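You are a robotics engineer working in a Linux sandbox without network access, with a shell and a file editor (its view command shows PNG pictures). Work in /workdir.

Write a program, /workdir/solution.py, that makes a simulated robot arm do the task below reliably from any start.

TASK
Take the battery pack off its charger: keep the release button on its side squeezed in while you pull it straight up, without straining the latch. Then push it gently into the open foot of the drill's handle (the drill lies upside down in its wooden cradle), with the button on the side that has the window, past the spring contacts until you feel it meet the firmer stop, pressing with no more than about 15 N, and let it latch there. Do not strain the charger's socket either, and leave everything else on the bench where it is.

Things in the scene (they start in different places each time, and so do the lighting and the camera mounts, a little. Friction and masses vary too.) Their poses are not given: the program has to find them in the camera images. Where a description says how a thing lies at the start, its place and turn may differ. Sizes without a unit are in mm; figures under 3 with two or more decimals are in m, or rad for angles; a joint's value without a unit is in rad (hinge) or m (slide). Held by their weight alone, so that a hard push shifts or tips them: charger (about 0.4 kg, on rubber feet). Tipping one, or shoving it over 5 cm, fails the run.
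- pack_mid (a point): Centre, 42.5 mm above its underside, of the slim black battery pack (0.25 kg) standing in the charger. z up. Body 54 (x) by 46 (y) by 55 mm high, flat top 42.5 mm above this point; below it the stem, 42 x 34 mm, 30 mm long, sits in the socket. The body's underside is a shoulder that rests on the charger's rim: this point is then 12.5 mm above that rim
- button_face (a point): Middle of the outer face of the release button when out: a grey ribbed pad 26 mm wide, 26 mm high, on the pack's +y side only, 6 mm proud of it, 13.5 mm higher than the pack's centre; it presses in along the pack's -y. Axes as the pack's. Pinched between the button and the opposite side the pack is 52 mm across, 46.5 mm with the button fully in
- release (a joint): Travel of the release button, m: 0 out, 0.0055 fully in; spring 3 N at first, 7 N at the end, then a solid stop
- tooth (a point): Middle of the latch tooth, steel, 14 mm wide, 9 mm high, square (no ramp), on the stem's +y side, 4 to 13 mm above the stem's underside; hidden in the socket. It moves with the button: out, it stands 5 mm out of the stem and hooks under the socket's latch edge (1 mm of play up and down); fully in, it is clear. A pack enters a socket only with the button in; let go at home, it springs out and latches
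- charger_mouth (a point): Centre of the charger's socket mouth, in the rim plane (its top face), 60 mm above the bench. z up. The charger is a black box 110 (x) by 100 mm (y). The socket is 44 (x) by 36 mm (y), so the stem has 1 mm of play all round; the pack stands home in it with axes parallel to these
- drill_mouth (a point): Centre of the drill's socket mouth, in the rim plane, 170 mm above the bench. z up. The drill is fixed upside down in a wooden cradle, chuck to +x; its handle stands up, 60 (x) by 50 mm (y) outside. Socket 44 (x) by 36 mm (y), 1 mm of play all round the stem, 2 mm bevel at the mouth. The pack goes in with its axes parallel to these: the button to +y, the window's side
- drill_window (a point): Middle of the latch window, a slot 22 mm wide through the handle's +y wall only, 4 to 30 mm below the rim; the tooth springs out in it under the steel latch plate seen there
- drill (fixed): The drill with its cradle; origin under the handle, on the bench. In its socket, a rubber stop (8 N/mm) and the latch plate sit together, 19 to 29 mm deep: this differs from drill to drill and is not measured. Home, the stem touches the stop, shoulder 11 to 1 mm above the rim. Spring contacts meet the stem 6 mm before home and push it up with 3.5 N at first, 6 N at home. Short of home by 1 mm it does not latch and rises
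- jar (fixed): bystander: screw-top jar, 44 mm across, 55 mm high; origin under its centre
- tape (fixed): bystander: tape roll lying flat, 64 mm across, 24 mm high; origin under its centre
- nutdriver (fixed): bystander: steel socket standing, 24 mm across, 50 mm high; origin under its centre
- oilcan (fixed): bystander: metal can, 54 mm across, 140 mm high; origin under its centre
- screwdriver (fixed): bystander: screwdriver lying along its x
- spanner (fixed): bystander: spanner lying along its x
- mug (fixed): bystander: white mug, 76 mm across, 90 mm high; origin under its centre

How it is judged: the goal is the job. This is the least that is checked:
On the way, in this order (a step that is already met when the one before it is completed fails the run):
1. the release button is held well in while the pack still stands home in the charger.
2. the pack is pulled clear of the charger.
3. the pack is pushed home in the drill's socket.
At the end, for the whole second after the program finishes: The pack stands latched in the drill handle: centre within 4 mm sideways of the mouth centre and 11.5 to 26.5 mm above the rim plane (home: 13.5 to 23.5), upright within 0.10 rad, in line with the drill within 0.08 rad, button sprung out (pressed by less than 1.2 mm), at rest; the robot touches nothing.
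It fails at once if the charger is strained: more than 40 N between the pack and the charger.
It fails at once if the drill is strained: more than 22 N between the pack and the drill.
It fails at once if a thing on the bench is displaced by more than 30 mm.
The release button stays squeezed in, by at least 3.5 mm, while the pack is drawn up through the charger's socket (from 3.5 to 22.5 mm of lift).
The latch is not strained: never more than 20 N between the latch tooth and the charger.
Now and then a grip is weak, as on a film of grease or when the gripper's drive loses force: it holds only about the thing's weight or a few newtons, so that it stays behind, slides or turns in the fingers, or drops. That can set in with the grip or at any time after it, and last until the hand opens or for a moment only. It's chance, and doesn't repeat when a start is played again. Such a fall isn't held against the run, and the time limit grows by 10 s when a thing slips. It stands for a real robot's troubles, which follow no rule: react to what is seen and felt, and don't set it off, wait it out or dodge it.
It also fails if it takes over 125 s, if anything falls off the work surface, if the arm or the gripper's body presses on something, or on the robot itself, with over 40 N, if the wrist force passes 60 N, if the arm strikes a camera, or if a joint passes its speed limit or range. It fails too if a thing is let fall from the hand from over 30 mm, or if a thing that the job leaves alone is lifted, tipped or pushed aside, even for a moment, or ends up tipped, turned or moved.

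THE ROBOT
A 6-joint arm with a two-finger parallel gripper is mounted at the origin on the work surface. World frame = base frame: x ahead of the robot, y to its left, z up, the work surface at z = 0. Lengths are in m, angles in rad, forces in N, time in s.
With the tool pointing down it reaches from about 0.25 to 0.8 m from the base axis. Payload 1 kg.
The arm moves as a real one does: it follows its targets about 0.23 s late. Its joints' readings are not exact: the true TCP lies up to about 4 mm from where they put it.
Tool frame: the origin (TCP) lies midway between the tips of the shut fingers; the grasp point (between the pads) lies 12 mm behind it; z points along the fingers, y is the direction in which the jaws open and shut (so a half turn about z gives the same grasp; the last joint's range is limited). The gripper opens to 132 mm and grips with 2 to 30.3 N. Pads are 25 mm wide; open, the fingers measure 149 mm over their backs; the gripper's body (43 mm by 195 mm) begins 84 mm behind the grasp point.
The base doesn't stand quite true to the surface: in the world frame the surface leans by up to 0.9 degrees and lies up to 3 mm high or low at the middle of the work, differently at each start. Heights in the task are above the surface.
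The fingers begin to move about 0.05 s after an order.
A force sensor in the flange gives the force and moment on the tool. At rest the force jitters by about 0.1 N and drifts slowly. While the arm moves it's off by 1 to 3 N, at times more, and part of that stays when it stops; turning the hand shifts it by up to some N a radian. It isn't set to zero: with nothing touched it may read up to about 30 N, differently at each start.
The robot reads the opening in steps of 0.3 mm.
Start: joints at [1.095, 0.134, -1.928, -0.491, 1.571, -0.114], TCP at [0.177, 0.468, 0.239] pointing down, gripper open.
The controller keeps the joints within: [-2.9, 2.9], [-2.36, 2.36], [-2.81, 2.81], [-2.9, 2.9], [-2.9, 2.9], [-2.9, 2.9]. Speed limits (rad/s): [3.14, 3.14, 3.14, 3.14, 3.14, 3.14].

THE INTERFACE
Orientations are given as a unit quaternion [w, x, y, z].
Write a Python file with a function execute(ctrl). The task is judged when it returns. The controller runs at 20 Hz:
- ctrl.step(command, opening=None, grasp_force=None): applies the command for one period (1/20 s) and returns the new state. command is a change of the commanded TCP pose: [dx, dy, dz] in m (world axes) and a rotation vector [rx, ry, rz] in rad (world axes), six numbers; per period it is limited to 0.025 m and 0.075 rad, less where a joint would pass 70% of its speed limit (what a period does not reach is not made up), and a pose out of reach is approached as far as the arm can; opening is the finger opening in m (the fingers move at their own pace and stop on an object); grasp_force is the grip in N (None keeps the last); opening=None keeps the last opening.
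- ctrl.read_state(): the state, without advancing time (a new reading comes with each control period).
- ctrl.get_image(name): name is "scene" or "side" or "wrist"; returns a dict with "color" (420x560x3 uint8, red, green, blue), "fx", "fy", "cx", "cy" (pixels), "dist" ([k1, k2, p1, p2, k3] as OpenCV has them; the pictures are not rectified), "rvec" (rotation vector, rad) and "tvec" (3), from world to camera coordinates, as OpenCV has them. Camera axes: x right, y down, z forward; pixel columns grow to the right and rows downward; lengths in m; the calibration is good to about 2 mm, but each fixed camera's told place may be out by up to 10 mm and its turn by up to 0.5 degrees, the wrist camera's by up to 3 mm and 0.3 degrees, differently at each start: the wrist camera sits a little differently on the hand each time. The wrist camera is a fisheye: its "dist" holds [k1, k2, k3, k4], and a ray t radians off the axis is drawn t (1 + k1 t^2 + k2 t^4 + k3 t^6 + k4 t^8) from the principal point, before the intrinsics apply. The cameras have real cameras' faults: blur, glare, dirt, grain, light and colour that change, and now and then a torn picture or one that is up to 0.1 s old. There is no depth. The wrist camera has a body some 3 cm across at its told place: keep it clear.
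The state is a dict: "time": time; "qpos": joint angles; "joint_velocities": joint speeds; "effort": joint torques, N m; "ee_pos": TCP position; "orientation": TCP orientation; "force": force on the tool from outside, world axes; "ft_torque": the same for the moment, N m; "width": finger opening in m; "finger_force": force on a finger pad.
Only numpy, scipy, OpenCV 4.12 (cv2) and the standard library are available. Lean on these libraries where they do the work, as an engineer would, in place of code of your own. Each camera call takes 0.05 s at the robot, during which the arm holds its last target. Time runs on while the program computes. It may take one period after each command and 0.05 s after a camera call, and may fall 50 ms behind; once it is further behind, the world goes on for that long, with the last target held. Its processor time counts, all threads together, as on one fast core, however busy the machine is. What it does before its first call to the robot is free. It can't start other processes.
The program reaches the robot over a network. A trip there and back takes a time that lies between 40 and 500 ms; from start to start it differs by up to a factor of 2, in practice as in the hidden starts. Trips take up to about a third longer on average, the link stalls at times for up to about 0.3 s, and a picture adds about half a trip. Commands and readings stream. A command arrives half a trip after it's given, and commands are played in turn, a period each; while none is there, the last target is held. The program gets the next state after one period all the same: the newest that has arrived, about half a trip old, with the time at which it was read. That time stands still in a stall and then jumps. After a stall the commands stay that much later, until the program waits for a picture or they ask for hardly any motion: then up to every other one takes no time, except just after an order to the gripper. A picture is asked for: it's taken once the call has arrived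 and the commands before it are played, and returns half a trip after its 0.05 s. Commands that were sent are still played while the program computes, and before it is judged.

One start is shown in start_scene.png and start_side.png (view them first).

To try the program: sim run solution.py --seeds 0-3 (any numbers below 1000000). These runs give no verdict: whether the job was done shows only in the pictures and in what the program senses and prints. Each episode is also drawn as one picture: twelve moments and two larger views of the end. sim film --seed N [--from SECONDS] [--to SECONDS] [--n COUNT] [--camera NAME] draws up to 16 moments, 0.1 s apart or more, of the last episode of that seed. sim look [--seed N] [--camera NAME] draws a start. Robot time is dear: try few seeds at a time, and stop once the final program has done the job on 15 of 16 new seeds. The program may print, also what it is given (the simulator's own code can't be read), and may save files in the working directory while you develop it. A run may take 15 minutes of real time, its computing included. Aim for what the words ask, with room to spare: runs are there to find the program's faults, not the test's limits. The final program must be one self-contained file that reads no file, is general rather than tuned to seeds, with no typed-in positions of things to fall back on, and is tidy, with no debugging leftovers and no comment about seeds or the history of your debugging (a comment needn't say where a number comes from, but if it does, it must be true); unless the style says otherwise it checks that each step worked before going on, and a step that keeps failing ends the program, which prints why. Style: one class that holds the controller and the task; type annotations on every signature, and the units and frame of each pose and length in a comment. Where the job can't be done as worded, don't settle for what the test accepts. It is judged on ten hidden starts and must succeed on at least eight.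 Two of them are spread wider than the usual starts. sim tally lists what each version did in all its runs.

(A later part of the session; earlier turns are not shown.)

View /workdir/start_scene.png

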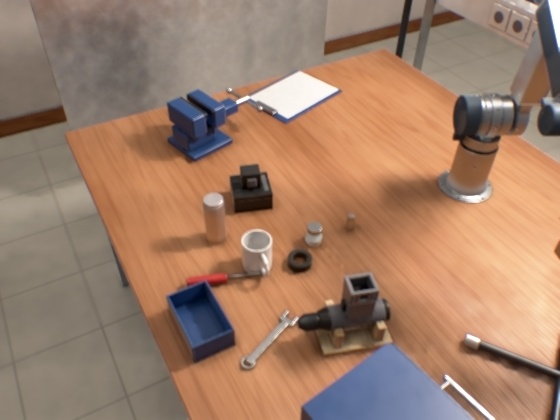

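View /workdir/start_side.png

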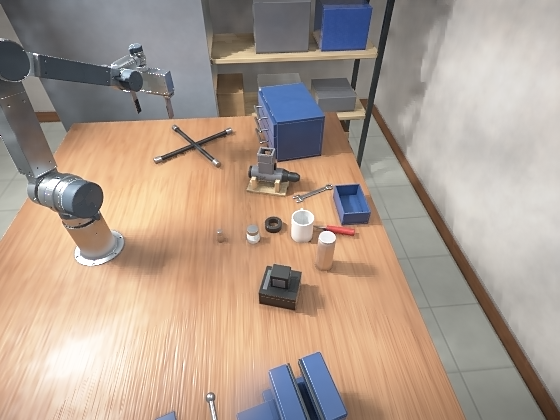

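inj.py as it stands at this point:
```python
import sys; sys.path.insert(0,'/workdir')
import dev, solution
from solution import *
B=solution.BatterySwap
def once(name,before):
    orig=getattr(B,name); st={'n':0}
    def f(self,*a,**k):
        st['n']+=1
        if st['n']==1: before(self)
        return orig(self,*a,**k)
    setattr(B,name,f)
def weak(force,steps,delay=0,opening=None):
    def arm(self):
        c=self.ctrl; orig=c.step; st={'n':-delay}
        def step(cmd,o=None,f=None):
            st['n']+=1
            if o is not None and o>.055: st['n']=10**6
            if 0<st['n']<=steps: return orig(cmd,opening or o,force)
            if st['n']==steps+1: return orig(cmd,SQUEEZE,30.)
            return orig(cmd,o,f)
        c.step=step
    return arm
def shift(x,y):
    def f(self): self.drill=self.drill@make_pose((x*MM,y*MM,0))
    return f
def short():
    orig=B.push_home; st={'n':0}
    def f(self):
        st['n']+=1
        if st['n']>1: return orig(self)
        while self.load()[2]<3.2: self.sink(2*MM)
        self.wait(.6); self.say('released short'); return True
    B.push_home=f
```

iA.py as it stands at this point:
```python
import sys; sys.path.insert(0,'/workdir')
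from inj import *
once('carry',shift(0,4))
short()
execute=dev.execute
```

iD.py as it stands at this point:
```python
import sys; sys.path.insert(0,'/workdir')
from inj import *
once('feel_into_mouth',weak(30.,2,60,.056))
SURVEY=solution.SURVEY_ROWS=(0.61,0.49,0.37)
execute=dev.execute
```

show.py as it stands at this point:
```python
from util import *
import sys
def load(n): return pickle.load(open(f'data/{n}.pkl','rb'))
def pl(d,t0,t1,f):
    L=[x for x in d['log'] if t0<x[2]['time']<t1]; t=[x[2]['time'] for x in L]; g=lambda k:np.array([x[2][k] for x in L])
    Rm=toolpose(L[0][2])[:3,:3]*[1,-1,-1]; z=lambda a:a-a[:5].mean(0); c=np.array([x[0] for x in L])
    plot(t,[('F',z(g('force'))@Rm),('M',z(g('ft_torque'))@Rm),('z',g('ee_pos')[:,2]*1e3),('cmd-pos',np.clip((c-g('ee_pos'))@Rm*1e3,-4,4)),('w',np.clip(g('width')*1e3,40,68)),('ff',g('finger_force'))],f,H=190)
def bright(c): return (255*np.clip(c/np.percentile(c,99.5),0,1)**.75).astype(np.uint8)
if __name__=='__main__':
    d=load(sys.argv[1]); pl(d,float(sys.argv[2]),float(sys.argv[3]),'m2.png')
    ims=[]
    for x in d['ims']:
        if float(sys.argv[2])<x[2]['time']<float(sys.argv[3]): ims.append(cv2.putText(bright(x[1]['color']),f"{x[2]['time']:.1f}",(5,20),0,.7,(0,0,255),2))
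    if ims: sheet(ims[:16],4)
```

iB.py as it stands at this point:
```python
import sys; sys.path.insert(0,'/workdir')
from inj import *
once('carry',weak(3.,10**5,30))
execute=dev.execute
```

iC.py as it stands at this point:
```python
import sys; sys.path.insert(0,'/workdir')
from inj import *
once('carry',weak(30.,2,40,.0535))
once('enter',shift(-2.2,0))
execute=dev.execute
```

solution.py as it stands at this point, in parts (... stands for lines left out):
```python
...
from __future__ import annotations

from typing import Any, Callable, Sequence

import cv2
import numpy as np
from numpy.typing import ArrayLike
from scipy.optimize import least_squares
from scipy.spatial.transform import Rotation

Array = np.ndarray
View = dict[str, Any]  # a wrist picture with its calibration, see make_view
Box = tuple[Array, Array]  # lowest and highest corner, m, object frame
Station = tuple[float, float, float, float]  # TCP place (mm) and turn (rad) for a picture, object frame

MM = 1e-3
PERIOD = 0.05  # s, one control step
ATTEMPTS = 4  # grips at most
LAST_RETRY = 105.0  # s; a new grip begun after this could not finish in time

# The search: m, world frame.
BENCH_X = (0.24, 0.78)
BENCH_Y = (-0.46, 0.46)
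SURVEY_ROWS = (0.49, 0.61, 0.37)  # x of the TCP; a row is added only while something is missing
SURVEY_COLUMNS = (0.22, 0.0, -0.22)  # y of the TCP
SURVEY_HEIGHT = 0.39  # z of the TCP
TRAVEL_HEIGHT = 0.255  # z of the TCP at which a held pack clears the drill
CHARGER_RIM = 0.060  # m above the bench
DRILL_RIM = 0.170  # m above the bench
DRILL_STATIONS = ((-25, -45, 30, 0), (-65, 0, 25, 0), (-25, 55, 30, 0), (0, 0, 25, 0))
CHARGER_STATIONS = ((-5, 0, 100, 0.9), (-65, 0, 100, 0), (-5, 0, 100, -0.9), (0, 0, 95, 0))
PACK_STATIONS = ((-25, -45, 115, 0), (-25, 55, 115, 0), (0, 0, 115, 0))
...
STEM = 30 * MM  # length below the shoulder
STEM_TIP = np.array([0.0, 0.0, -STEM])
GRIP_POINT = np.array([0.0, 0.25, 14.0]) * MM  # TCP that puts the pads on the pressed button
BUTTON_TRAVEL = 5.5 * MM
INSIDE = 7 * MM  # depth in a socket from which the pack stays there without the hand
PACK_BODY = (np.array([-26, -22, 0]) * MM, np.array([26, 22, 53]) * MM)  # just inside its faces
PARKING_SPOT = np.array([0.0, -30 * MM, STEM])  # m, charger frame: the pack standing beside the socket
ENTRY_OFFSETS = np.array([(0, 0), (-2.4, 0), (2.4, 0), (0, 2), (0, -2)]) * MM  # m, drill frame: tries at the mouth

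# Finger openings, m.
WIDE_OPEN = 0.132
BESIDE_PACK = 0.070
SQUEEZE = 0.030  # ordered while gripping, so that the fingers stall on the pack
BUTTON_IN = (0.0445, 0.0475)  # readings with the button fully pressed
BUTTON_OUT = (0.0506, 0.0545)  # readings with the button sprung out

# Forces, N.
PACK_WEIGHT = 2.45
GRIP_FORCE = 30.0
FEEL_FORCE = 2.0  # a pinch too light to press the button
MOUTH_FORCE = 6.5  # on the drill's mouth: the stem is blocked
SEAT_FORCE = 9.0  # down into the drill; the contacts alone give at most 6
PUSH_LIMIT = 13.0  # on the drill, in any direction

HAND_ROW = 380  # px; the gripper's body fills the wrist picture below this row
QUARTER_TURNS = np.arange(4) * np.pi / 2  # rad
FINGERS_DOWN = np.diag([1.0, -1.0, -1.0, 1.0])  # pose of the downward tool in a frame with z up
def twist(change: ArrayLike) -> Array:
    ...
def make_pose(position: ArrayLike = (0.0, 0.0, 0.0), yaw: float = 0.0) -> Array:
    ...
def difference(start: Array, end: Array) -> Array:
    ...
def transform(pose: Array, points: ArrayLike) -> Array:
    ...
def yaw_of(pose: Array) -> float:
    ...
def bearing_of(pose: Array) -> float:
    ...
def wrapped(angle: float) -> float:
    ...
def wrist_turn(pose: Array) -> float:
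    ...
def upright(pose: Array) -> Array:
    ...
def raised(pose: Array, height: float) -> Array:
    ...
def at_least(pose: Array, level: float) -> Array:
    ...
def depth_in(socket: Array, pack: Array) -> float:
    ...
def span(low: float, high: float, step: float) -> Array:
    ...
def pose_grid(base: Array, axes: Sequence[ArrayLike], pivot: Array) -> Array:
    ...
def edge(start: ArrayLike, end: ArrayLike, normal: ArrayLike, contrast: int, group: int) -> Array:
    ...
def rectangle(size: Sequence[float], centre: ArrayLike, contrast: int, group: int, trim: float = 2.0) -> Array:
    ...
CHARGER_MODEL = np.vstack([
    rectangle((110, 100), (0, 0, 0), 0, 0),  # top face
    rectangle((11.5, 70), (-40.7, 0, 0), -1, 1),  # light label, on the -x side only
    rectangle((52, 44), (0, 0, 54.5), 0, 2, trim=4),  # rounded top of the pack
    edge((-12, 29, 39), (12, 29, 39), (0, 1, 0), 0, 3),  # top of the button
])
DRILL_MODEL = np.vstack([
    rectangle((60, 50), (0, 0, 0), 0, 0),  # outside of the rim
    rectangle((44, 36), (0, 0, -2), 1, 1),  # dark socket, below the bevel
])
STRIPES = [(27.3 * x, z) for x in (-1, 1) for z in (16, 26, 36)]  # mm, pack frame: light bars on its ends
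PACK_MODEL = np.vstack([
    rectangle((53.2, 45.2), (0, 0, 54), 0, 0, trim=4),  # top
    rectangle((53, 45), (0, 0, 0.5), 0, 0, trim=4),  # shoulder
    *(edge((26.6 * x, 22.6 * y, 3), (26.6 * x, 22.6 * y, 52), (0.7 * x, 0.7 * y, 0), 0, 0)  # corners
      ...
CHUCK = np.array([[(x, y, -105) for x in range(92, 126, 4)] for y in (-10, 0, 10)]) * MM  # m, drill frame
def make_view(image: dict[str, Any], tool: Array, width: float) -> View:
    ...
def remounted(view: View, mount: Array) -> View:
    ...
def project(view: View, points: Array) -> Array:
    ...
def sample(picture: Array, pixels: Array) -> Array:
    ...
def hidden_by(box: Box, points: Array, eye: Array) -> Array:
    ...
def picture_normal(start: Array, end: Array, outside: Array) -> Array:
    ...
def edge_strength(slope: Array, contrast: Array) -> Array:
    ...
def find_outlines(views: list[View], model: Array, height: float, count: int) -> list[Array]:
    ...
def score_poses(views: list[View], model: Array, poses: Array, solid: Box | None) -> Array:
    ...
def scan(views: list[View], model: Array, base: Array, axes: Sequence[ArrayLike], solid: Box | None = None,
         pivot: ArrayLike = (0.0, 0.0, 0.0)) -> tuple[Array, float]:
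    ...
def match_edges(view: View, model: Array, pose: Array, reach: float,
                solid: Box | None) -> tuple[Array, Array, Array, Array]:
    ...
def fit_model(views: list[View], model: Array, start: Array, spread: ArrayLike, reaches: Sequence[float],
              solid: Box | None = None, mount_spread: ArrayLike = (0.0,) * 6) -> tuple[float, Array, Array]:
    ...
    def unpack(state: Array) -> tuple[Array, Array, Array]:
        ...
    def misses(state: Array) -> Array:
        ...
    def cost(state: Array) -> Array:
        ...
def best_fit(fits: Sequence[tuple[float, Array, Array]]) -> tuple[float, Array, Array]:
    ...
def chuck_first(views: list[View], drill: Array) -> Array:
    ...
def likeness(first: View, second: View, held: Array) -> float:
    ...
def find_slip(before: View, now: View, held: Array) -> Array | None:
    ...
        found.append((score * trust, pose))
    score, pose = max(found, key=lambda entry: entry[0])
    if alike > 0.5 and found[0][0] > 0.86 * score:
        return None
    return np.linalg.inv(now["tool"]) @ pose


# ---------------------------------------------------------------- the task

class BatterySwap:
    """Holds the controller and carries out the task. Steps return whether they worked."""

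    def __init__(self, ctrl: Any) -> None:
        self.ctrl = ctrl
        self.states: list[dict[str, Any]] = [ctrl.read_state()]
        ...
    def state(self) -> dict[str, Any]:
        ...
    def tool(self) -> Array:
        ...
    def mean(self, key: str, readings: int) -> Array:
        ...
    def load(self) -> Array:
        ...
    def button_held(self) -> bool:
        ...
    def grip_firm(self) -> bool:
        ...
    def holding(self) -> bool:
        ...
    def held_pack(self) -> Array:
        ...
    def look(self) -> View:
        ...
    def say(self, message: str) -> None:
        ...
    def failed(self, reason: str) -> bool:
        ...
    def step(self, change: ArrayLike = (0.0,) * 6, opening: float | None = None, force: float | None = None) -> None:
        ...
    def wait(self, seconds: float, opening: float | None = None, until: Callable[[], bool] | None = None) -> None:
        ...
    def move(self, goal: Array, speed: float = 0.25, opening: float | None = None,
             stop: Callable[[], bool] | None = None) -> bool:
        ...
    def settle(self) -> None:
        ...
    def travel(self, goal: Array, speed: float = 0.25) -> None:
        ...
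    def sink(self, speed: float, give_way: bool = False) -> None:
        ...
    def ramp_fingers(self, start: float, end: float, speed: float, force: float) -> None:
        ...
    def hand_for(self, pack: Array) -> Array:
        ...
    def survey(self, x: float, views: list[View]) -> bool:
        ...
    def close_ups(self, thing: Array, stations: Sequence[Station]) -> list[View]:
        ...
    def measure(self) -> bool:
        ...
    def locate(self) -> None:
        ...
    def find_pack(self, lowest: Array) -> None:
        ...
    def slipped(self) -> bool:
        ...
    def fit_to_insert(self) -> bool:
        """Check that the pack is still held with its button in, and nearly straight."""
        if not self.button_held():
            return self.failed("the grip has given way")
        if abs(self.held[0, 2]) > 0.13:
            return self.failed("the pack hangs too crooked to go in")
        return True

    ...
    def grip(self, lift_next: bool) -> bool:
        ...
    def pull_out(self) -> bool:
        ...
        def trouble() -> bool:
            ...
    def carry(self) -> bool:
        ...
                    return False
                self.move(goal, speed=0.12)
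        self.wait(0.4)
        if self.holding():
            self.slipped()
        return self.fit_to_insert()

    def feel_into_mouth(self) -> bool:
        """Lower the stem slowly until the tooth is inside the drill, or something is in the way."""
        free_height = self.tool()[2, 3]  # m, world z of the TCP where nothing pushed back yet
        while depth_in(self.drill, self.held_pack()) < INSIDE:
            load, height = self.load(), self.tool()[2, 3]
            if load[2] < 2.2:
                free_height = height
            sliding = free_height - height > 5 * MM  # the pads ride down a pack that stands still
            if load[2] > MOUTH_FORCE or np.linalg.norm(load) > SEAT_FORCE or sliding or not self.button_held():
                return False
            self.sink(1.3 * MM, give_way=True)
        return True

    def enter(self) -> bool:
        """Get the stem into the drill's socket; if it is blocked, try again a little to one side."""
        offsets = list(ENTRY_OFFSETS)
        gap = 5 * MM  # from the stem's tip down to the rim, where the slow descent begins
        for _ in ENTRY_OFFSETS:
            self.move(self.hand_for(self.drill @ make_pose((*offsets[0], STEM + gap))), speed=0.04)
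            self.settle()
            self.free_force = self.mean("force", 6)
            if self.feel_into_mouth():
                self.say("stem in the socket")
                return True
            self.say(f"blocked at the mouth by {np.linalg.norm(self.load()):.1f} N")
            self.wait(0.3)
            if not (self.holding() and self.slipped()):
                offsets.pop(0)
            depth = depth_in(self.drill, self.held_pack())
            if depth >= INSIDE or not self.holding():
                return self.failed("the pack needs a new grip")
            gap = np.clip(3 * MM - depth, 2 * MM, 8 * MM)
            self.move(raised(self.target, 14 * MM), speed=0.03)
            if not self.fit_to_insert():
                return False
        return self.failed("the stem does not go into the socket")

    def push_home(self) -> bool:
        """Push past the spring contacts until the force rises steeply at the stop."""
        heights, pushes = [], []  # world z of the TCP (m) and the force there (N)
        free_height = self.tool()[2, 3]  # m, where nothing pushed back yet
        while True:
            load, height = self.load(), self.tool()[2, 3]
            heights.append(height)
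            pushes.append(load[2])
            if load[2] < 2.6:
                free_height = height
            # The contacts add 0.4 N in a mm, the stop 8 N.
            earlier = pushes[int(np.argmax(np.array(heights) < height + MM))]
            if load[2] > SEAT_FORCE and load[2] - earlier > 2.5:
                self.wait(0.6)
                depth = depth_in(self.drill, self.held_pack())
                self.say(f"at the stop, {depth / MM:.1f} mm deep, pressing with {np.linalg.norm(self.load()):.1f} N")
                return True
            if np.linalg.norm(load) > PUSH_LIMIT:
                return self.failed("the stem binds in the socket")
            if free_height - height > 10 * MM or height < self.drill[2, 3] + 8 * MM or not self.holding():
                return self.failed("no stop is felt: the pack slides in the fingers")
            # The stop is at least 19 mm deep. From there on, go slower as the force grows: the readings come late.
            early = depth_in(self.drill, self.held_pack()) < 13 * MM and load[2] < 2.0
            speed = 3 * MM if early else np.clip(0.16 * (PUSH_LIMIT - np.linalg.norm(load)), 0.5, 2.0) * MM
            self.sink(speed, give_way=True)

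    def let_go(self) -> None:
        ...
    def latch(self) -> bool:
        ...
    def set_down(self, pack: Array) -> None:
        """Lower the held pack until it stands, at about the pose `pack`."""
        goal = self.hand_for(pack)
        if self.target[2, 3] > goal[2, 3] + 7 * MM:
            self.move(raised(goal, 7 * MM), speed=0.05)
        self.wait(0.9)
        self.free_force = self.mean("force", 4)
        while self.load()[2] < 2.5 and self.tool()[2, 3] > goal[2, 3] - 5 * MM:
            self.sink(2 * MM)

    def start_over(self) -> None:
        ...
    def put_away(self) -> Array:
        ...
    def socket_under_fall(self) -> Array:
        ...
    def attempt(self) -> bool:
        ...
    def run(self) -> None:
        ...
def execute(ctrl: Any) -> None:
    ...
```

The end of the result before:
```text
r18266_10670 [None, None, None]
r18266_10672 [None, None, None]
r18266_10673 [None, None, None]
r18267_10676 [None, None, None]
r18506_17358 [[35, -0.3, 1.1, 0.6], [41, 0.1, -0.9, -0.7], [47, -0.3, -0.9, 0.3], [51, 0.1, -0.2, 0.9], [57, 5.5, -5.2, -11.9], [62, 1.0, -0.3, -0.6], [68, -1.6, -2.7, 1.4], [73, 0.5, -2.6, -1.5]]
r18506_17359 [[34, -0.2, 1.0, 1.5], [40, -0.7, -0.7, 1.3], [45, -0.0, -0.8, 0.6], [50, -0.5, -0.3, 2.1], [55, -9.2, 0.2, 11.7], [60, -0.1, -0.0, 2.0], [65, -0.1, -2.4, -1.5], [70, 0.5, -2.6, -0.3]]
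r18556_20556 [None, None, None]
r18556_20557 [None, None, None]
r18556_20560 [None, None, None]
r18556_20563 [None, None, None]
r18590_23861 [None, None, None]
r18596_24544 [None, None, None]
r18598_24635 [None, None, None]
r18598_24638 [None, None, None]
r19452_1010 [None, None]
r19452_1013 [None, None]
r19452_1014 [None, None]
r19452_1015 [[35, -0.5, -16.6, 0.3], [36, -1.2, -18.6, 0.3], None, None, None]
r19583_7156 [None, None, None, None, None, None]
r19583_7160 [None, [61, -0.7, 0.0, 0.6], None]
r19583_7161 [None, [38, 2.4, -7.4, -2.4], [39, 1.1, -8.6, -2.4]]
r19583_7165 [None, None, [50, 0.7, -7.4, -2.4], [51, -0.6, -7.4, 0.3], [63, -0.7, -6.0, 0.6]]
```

```bash
cd /workdir; python3 - <<'E'
s=open('solution.py').read()
def rep(a,b):
    global s
    assert s.count(a)==1,a
    s=s.replace(a,b)
rep('''        gap = 5 * MM  # from the stem's tip down to the rim, where the slow descent begins
''','''        # From the stem's tip down to the rim, where the slow descent begins; a slip makes it less sure.
        gap = 5 * MM if np.allclose(self.held @ self.grip_pose, np.eye(4)) else 13 * MM
''')
rep('''        if abs(self.held[0, 2]) > 0.13:
            return self.failed("the pack hangs too crooked to go in")
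''','''        if abs(self.held[0, 2]) > 0.13 or self.held[2, 3] - GRIP_POINT[2] > 22 * MM:
            return self.failed("the pack hangs too crooked or too low to go in")
''')
rep('''goal[2, 3] + 7 * MM:
            self.move(raised(goal, 7 * MM), speed=0.05)''','''goal[2, 3] + 9 * MM:
            self.move(raised(goal, 9 * MM), speed=0.05)''')
rep("self.tool()[2, 3] > goal[2, 3] - 5 * MM","self.tool()[2, 3] > goal[2, 3] - 7 * MM")
open('solution.py','w').write(s)
E
w(){ printf "import sys; sys.path.insert(0,'/workdir')\nfrom inj import *\n$2\nexecute=dev.execute\n" > $1.py; }
w iA "once('carry',shift(3.8,0))\nshort()"
w iB "once('carry',shift(-2.0,1.7))"
w iC "once('carry',weak(30.,2,40,.0535))"
w iD "def flip(self): self.grip_pose=make_pose(GRIP_POINT,np.pi)@FINGERS_DOWN; print([wrist_turn(t@self.grip_pose) for t in (self.charger,self.drill)])\nonce('attempt',flip)"
(sim run iA.py --seeds 43 >a.txt & sim run iB.py --seeds 47 >b.txt & sim run iC.py --seeds 45 >c.txt & sim run iD.py --seeds 1 > d.txt; wait); cat a.txt b.txt c.txt d.txt
```

```text
seed 43: stopped at 125.01 s: out of time (125.01 s, 4.04 s of it while the program computed)
  peaks (forces smoothed over 0.04 s; joint_speed as a share of its limit): {'wrist_N': 11.57, 'joint_speed': 0.38}
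  printed:
    r19787_14856
       6.8 s  survey: edge support 0.74 for the drill, 0.71 for the charger
      26.8 s  charger at [0.486  0.0641 0.0646] m, 0.342 rad, edge support 0.78
      26.8 s  drill at [ 0.5113 -0.202   0.1762] m, -0.233 rad, edge support 0.76
      34.1 s  gripped, button in
      37.3 s  pulled clear
      48.3 s  blocked at the mouth by 7.4 N
      56.4 s  blocked at the mouth by 8.0 N
      63.2 s  blocked at the mouth by 7.3 N
      71.1 s  blocked at the mouth by 7.5 N
      78.2 s  blocked at the mouth by 7.8 N
      79.9 s  the stem does not go into the socket
      81.3 s  standing the pack on the charger, to grip it anew
     100.0 s  pack at [0.4954 0.0342 0.0929] m, 0.351 rad, edge support 0.49
     107.4 s  gripped, button in
     110.7 s  pulled clear
     123.2 s  blocked at the mouth by 7.8 N
seed 43 drawn, picture: /workdir/pics/film_32_43.png
1 run
seed 47: stopped at 125.01 s: out of time (125.01 s, 2.66 s of it while the program computed)
  peaks (forces smoothed over 0.04 s; joint_speed as a share of its limit): {'wrist_N': 11.45, 'joint_speed': 0.44}
  printed:
    r19787_14859
       6.2 s  survey: edge support 0.66 for the drill, 0.78 for the charger
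      24.1 s  charger at [0.438 0.308 0.057] m, -0.394 rad, edge support 0.83
      24.1 s  drill at [ 0.471  -0.1131  0.169 ] m, 0.359 rad, edge support 0.78
      31.0 s  gripped, button in
      34.0 s  pulled clear
      46.6 s  blocked at the mouth by 6.7 N
      52.1 s  blocked at the mouth by 8.0 N
      60.2 s  blocked at the mouth by 7.0 N
      65.7 s  blocked at the mouth by 7.6 N
      73.4 s  blocked at the mouth by 7.2 N
      74.6 s  the stem does not go into the socket
      75.6 s  standing the pack on the charger, to grip it anew
      93.8 s  pack at [0.4282 0.2775 0.0862] m, -0.380 rad, edge support 0.63
     100.7 s  gripped, button in
     103.6 s  pulled clear
     116.4 s  blocked at the mouth by 7.1 N
     123.0 s  blocked at the mouth by 7.9 N
seed 47 drawn, picture: /workdir/pics/film_35_47.png
1 run
seed 45: ran (83.03 s, 1.68 s of it while the program computed)
  peaks (forces smoothed over 0.04 s; joint_speed as a share of its limit): {'wrist_N': 8.17, 'joint_speed': 0.38}
  printed:
    r19787_14854
       6.3 s  survey: edge support 0.62 for the drill, 0.66 for the charger
      24.6 s  charger at [0.6427 0.262  0.0646] m, 0.315 rad, edge support 0.80
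      24.6 s  drill at [ 0.5991 -0.2234  0.1739] m, 0.097 rad, edge support 0.71
      31.6 s  gripped, button in
      34.5 s  pulled clear
      39.5 s  the pack has slipped by -11 mm and turned by -0.00 rad
      58.1 s  stem in the socket
      72.7 s  at the stop, 32.4 mm deep, pressing with 11.1 N
      79.9 s  latched: the pack is 52.0 mm across its button
      81.4 s  done
seed 45 drawn, picture: /workdir/pics/film_33_45.png
1 run
seed 1: ran (111.02 s, 2.54 s of it while the program computed)
  peaks (forces smoothed over 0.04 s; joint_speed as a share of its limit): {'wrist_N': 8.95, 'joint_speed': 0.47}
  printed:
    r19787_14855
       6.3 s  survey: edge support 0.76 for the drill, 0.75 for the charger
      26.8 s  charger at [ 0.5644 -0.2971  0.0643] m, 0.453 rad, edge support 0.83
      26.8 s  drill at [0.568  0.3153 0.1735] m, -0.087 rad, edge support 0.80
    [-2.2046022154132574, 2.547134970705585]
      37.2 s  gripped, button in
      40.2 s  pulled clear
      60.2 s  stem in the socket
      74.6 s  no stop is felt: the pack slides in the fingers
      86.5 s  pack at [0.5656 0.3135 0.1709] m, -0.078 rad, edge support 0.49
      96.1 s  gripped, button in
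     100.7 s  at the stop, 33.0 mm deep, pressing with 10.8 N
     107.8 s  latched: the pack is 52.0 mm across its button
     109.4 s  done
seed 1 drawn, picture: /workdir/pics/film_34_1.png
1 run
```

```bash
cd /workdir; cat > t16.py <<'E'
from show import *
from solution import *
for n in sys.argv[1:]:
    d=load(n); D=d['drill']; print(n)
    for t,m in d['msg']:
        if 'blocked' in m or 'stem in' in m:
            L=[x[2] for x in d['log'] if t-3.5<x[2]['time']<=t+.35]; F=np.array([s['force'] for s in L])@D[:3,:3]; F-=F[:8].mean(0)
            P=transform(np.linalg.inv(D),[s['ee_pos'] for s in L])*1e3-[0,.25,44]
            print(round(t,1),m)
            for i in range(len(L)-1,0,-5)[:7][::-1]: print('     ',P[i].round(1),F[i-1:i+1].mean(0).round(1))
E
python3 t16.py r19787_14856 r19787_14859; python3 -c "
from show import *
pl(load('r19787_14855'),52,108,'m2.png')"
```

View /workdir/m2.png

```text
r19787_14856
48.3 blocked at the mouth by 7.4 N
      [ 0.  -0.   0.7] [-0.   0.2  0.9]
      [ 0.  -0.   0.3] [ 0.1 -0.1  0.8]
      [ 0.1 -0.   0.1] [-0.   0.2  1.5]
      [ 0.2 -0.1  0. ] [-0.4  0.3  3. ]
      [ 0.4 -0.1 -0. ] [-1.3  0.6  5.4]
      [ 0.5 -0.1 -0.1] [-2.   0.9  7.6]
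      [ 0.7 -0.2 -0.1] [-3.6  1.3 10.6]
56.4 blocked at the mouth by 8.0 N
      [-2.4 -0.  -0.7] [ 0.1 -0.2  0. ]
      [-2.4 -0.  -1. ] [-0.1 -0.3  0.1]
      [-2.4 -0.  -1.2] [-0.2 -0.3  0.6]
      [-2.3 -0.  -1.3] [-0.9 -0.1  2. ]
      [-2.2 -0.  -1.4] [-2.3  0.3  4.2]
      [-2.1 -0.1 -1.5] [-4.6  0.7  7.7]
      [-2.  -0.1 -1.5] [-6.1  0.8 10.1]
63.2 blocked at the mouth by 7.3 N
      [ 3.1 -0.2  1.3] [ 0.2 -0.8  0.1]
      [ 2.5 -0.1  0.3] [ 0.  -0.7 -0.2]
      [ 2.5 -0.1  0. ] [-0.  -0.6  0.6]
      [ 2.6 -0.1 -0. ] [-0.7 -0.5  1.8]
      [ 2.8 -0.1 -0.1] [-1.8 -0.4  4.4]
      [ 3.  -0.2 -0.1] [-2.6  0.3  7.5]
      [ 3.1 -0.2 -0.1] [-3.1  0.4  9.3]
71.1 blocked at the mouth by 7.5 N
      [-0.   2.   0.5] [ 0.   0.7 -0.2]
      [0.  2.  0.2] [-0.1  0.5 -0.6]
      [ 0.1  2.  -0.1] [-0.1  0.4 -0.1]
      [ 0.2  1.9 -0.1] [-1.   0.4  1. ]
      [ 0.3  1.9 -0.2] [-1.9  0.2  3.4]
      [ 0.4  1.9 -0.2] [-4.3  0.8  7.2]
      [ 0.5  1.9 -0.3] [-4.4  1.   8.1]
78.2 blocked at the mouth by 7.8 N
      [-0.  -2.1  0.5] [-0.9  0.3  1.3]
      [-0.  -2.   0.2] [-0.7  0.1  0.6]
      [-0.  -2.  -0.1] [-0.9  0.   0.7]
      [ 0.2 -2.1 -0.1] [-1.8  0.1  2.1]
      [ 0.3 -2.1 -0.1] [-2.3  0.2  3.9]
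      [ 0.4 -2.1 -0.2] [-4.4  0.5  7.8]
      [ 0.5 -2.2 -0.2] [-5.   0.5  9.8]
123.2 blocked at the mouth by 7.8 N
      [-0.  -0.  -1.6] [-0.1  0.3  0.3]
      [-0.  -0.  -1.9] [0.1 0.4 0.1]
      [ 0.1 -0.  -2. ] [-0.5  0.6  1. ]
      [ 0.3 -0.1 -2. ] [-1.3  0.3  2.4]
      [ 0.4 -0.1 -2. ] [-1.8  0.3  4.6]
      [ 0.5 -0.2 -2.1] [-3.6  0.6  8.5]
      [ 0.6 -0.2 -2.1] [-4.8  0.9  9.5]
r19787_14859
46.6 blocked at the mouth by 6.7 N
      [ 0. -0. -1.] [-0.2 -0.1  0.1]
      [ 0.1 -0.1 -1.2] [-0.2  0.1  0.9]
      [ 0.2 -0.2 -1.4] [-0.7 -0.1  1.9]
      [ 0.3 -0.3 -1.5] [-0.4  0.1  3.1]
      [ 0.4 -0.3 -1.7] [-0.4 -0.2  5. ]
      [ 0.5 -0.4 -1.8] [-0.8 -0.   7.3]
      [ 0.6 -0.5 -2. ] [-1.   0.   7.8]
52.1 blocked at the mouth by 8.0 N
      [-2.4 -0.   0.9] [ 1.2 -0.2  0.1]
      [-2.4 -0.   0.6] [ 1.1 -0.3  0.2]
      [-2.4 -0.   0.3] [1.3 0.1 0.7]
      [-2.4 -0.1  0.1] [0.6 0.4 1.8]
      [-2.3 -0.1 -0. ] [-0.4  2.1  4.5]
      [-2.2 -0.2 -0.1] [-1.5  3.9  7.8]
      [-2.1 -0.2 -0.2] [-2.1  5.  10.2]
60.2 blocked at the mouth by 7.0 N
      [ 2.5 -0.  -1.1] [1.  0.3 0.5]
      [ 2.5 -0.1 -1.3] [0.8 0.  1.2]
      [ 2.6 -0.2 -1.4] [ 0.3 -0.1  2.8]
      [ 2.7 -0.3 -1.6] [ 0.1 -0.1  3.9]
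      [ 2.8 -0.4 -1.8] [-0.1 -0.8  5.3]
      [ 2.8 -0.5 -2. ] [-0.6 -1.   7.7]
      [ 2.9 -0.6 -2.1] [-0.8 -0.7  8.3]
65.7 blocked at the mouth by 7.6 N
      [0.1 2.  1.5] [0.  0.2 0.2]
      [0.1 2.1 0.6] [ 0.5 -0.3  0.5]
      [0.1 2.1 0.1] [-0.1  0.1  0.5]
      [ 0.1  2.1 -0.2] [-0.3  0.1  0.9]
      [ 0.2  2.  -0.3] [-1.1  1.   3.2]
      [ 0.2  2.  -0.3] [-2.8  2.9  7.2]
      [ 0.4  1.9 -0.4] [-3.8  4.2  9.7]
73.4 blocked at the mouth by 7.2 N
      [ 0.1 -2.1 -1.1] [0.3 0.2 0.2]
      [ 0.2 -2.1 -1.3] [0.8 0.3 0.6]
      [ 0.2 -2.2 -1.5] [0.9 0.  1.7]
      [ 0.3 -2.3 -1.7] [1.5 0.2 3. ]
      [ 0.4 -2.3 -1.8] [1.7 0.2 5. ]
      [ 0.5 -2.4 -2. ] [1.7 0.8 7.2]
      [ 0.6 -2.4 -2.1] [1.2 1.7 8.7]
116.4 blocked at the mouth by 7.1 N
      [ 0.1 -0.  -1.6] [ 0.5 -0.   0.6]
      [ 0.2 -0.1 -1.8] [ 0.6 -0.1  1.4]
      [ 0.2 -0.1 -1.9] [ 0.6 -0.3  2.1]
      [ 0.3 -0.2 -2.1] [ 1.2 -0.   3.6]
      [ 0.4 -0.3 -2.3] [1.5 0.2 5.1]
      [ 0.5 -0.3 -2.5] [1.5 0.4 7.2]
      [ 0.6 -0.5 -2.6] [1.3 0.  8.4]
123.0 blocked at the mouth by 7.9 N
      [-2.4 -0.  -0.1] [ 0.2 -0.5  0.5]
      [-2.4  0.  -0.4] [ 0.2 -0.7  0.6]
      [-2.4 -0.  -0.7] [ 0.3 -0.5  0.8]
      [-2.3 -0.1 -0.9] [-0.2  0.1  2.1]
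      [-2.2 -0.1 -0.9] [-1.1  1.   4.8]
      [-2.2 -0.2 -1. ] [-1.9  2.8  8.1]
      [-2.1 -0.2 -1.1] [-2.9  4.3 10.2]
```

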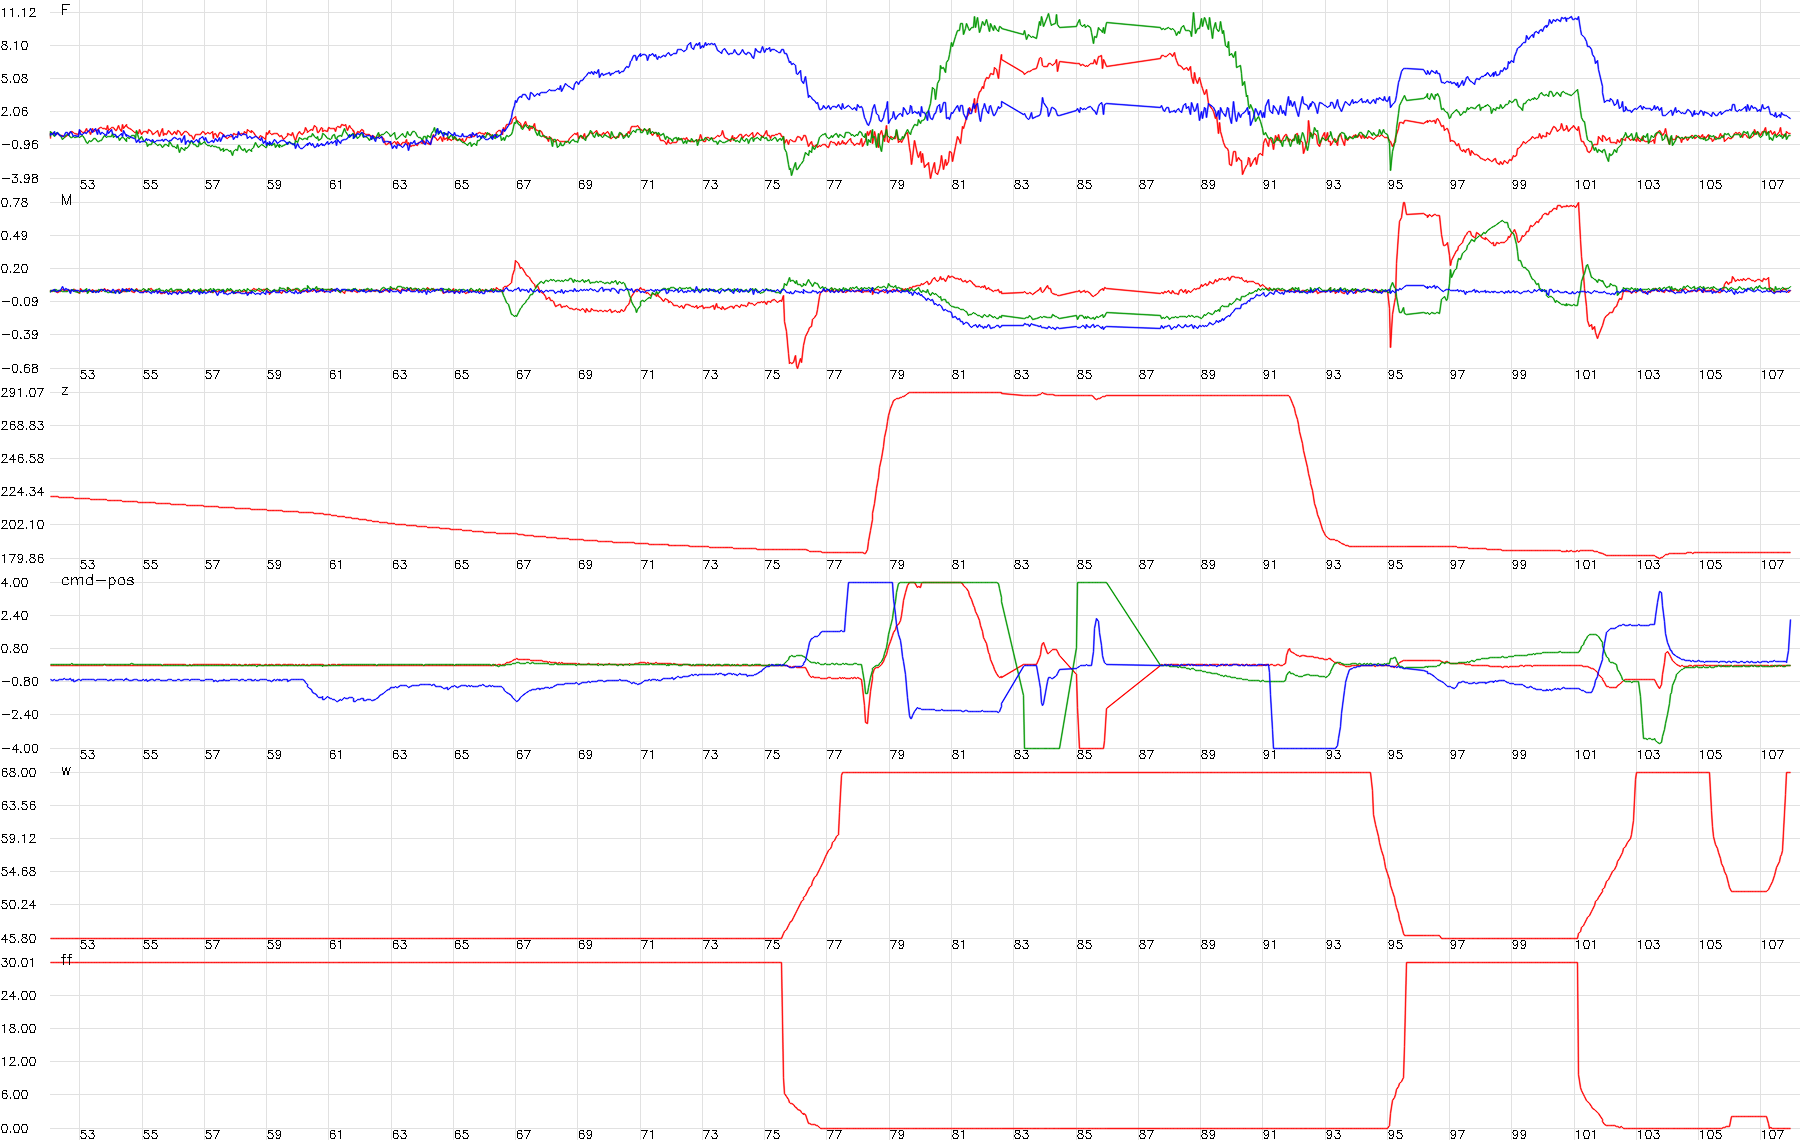

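```bash
cd /workdir; python3 - <<'E'
s=open('solution.py').read()
def rep(a,b):
    global s
    assert s.count(a)==1,a
    s=s.replace(a,b)
a=s.index('    def feel_into_mouth'); b=s.index('    def push_home')
s=s[:a]+'''    def feel_into_mouth(self) -> float | None:
        """Lower the stem slowly until the tooth is inside the drill.

        Returns None if it is, else the depth (m below the rim) at which the stem met what blocks it.
        """
        touch = -np.inf  # m, the depth at which nothing pushed back yet
        while (depth := depth_in(self.drill, self.held_pack())) < INSIDE:
            load = self.load()
            if load[2] < 2.0 or np.isinf(touch):
                touch = depth
            sliding = not depth - touch < 6 * MM  # the pads ride down a pack that stands still
            if np.linalg.norm(load) > MOUTH_FORCE or sliding or not self.button_held():
                return touch
            self.sink(0.45 * MM if 0 < depth - touch < 1.8 * MM else 1.3 * MM, give_way=True)
        return None

    def enter(self) -> bool:
        """Get the stem into the drill's socket; if it is blocked, try where the mouth is then likeliest."""
        as_gripped = np.allclose(self.held @ self.grip_pose, np.eye(4))
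        belief = mouth_belief(as_gripped)
        gap = 5 * MM if as_gripped else 13 * MM  # from the stem's tip down to the rim, where the slow part begins
        for _ in range(ENTRY_TRIES):
            offset = likeliest_mouth(belief)
            self.move(self.hand_for(self.drill @ make_pose((*offset, STEM + gap))), speed=0.04)
            self.settle()
            self.free_force = self.mean("force", 6)
            touch = self.feel_into_mouth()
            if touch is None:
                self.say("stem in the socket")
                return True
            self.say(f"blocked {touch / MM:.1f} mm deep, {np.round(offset / MM, 1)} mm off the centre")
            self.wait(0.2)
            if self.holding() and self.slipped():
                belief, gap = mouth_belief(False), 8 * MM
            else:
                belief, gap = after_block(belief, offset, touch), np.clip(3.5 * MM - touch, 2 * MM, 13 * MM)
            if not self.holding() or depth_in(self.drill, self.held_pack()) >= INSIDE:
                return self.failed("the pack needs a new grip")
            self.move(raised(self.target, 14 * MM), speed=0.03)
            if not self.fit_to_insert():
                return False
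        return self.failed("the stem does not go into the socket")

'''+s[b:]
rep('''# ---------------------------------------------------------------- the task
''','''# ---------------------------------------------------------------- feeling for the mouth
# A belief gives a weight to each error of the mouth's place that may remain: x, y, z in m, drill frame.

ERRORS = np.meshgrid(span(-7, 7, 0.5) * MM, span(-5, 5, 0.5) * MM, span(-8, 8, 0.5) * MM, indexing="ij")


def mouth_belief(as_gripped: bool) -> Array:
    """Belief before any touch; a pack that has slipped is known less well along x and z."""
    spreads = np.array([2.0, 1.4, 0.7] if as_gripped else [2.5, 1.4, 3.0]) * MM
    return np.exp(-0.5 * sum((error / spread) ** 2 for error, spread in zip(ERRORS, spreads)))


def after_block(belief: Array, offset: Array, touch: float) -> Array:
    """Belief after the stem, `offset` (m, x and y) off the centre, met the drill `touch` (m) below the rim."""
    miss = np.maximum(np.abs(ERRORS[0] - offset[0]), np.abs(ERRORS[1] - offset[1]))
    expected = np.clip(3 * MM - miss, 0, 2 * MM) - ERRORS[2]  # 1 mm of play, then 2 mm of bevel, then the rim
    return belief * (np.exp(-0.5 * ((touch - expected) / (0.5 * MM)) ** 2) + 0.01) * np.where(miss < 1.1 * MM, 0.02, 1)


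def likeliest_mouth(belief: Array) -> Array:
    """The offset (m, x and y, drill frame) that is most likely to be within the socket's play."""
    best = uniform_filter(belief.sum(2), 5, mode="constant").argmax()
    return np.array([error[..., 0].flat[best] for error in ERRORS[:2]])


# ---------------------------------------------------------------- the task
''')
rep("from scipy.optimize","from scipy.ndimage import uniform_filter\nfrom scipy.optimize")
rep("ENTRY_OFFSETS = np.array([(0, 0), (-2.4, 0), (2.4, 0), (0, 2), (0, -2)]) * MM  # m, drill frame: tries at the mouth\n\n","\n")
rep("ATTEMPTS = 4  # grips at most\n","ATTEMPTS = 4  # grips at most\nENTRY_TRIES = 6  # tries at the drill's mouth in one grip\n")
rep("MOUTH_FORCE = 6.5 ","MOUTH_FORCE = 10.5 ")
open('solution.py','w').write(s)
E
sed -n 55,66p solution.py
python3 -c "
from solution import *
rng=np.random.default_rng(0)
for e in [(3.8,0),(-3.8,0),(2,-1.7),(0,2.2),(0,-4),(-2,0),(2.5,2.5)]:
    b=mouth_belief(True); o=[]
    for i in range(8):
        f=likeliest_mouth(b)/MM; o.append(f.round(1).tolist()); m=np.abs(f-e).max()
        if m<1.3: break
        b=after_block(b,f*MM,(np.clip(3-m,0,2)+.25+rng.normal()*.2)*MM)
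    print(e,o)
"
(sim run iA.py --seeds 43 >a.txt & sim run iB.py --seeds 47 >b.txt; wait); cat a.txt b.txt
```

```text
PARKING_SPOT = np.array([0.0, -30 * MM, STEM])  # m, charger frame: the pack standing beside the socket

# Finger openings, m.
WIDE_OPEN = 0.132
BESIDE_PACK = 0.070
SQUEEZE = 0.030  # ordered while gripping, so that the fingers stall on the pack
BUTTON_IN = (0.0445, 0.0475)  # readings with the button fully pressed
BUTTON_OUT = (0.0506, 0.0545)  # readings with the button sprung out

# Forces, N.
PACK_WEIGHT = 2.45
GRIP_FORCE = 30.0
(3.8, 0) [[0.0, 0.0], [2.5, 0.0]]
(-3.8, 0) [[0.0, 0.0], [2.5, 0.0], [-3.0, 0.0]]
(2, -1.7) [[0.0, 0.0], [2.5, 0.0], [1.0, -2.5]]
(0, 2.2) [[0.0, 0.0], [-2.5, 0.0], [-1.0, -2.5], [2.5, 0.0], [-1.0, 2.5]]
(0, -4) [[0.0, 0.0], [-2.5, 0.0], [3.0, 0.0], [0.5, -2.5], [-1.0, -3.0]]
(-2, 0) [[0.0, 0.0], [-2.5, 0.0]]
(2.5, 2.5) [[0.0, 0.0], [-2.5, 0.0], [2.5, 0.0], [1.0, -2.5], [1.0, 2.5], [2.5, 2.5]]
seed 43: ran (94.02 s, 2.08 s of it while the program computed)
  peaks (forces smoothed over 0.04 s; joint_speed as a share of its limit): {'wrist_N': 10.69, 'joint_speed': 0.39}
  printed:
    r19924_21780
       6.8 s  survey: edge support 0.74 for the drill, 0.71 for the charger
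      26.8 s  charger at [0.486  0.0641 0.0648] m, 0.342 rad, edge support 0.78
      26.8 s  drill at [ 0.5112 -0.202   0.1763] m, -0.234 rad, edge support 0.76
      34.0 s  gripped, button in
      37.2 s  pulled clear
      49.4 s  blocked -0.3 mm deep, [0. 0.] mm off the centre
      59.2 s  blocked 1.7 mm deep, [-3.  0.] mm off the centre
      67.3 s  blocked 1.8 mm deep, [-3.5 -1. ] mm off the centre
      78.6 s  stem in the socket
      83.0 s  released short
      90.8 s  latched: the pack is 52.6 mm across its button
      92.3 s  done
seed 43 drawn, picture: /workdir/pics/film_37_43.png
1 run
seed 47: ran (78.13 s, 1.37 s of it while the program computed)
  peaks (forces smoothed over 0.04 s; joint_speed as a share of its limit): {'wrist_N': 9.46, 'joint_speed': 0.44}
  printed:
    r19924_21777
       6.2 s  survey: edge support 0.66 for the drill, 0.78 for the charger
      24.1 s  charger at [0.438 0.308 0.057] m, -0.394 rad, edge support 0.83
      24.1 s  drill at [ 0.471  -0.1131  0.169 ] m, 0.360 rad, edge support 0.79
      30.9 s  gripped, button in
      33.9 s  pulled clear
      52.9 s  stem in the socket
      68.2 s  at the stop, 29.3 mm deep, pressing with 11.9 N
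      75.0 s  latched: the pack is 52.0 mm across its button
      76.5 s  done
seed 47 drawn, picture: /workdir/pics/film_36_47.png
1 run
```

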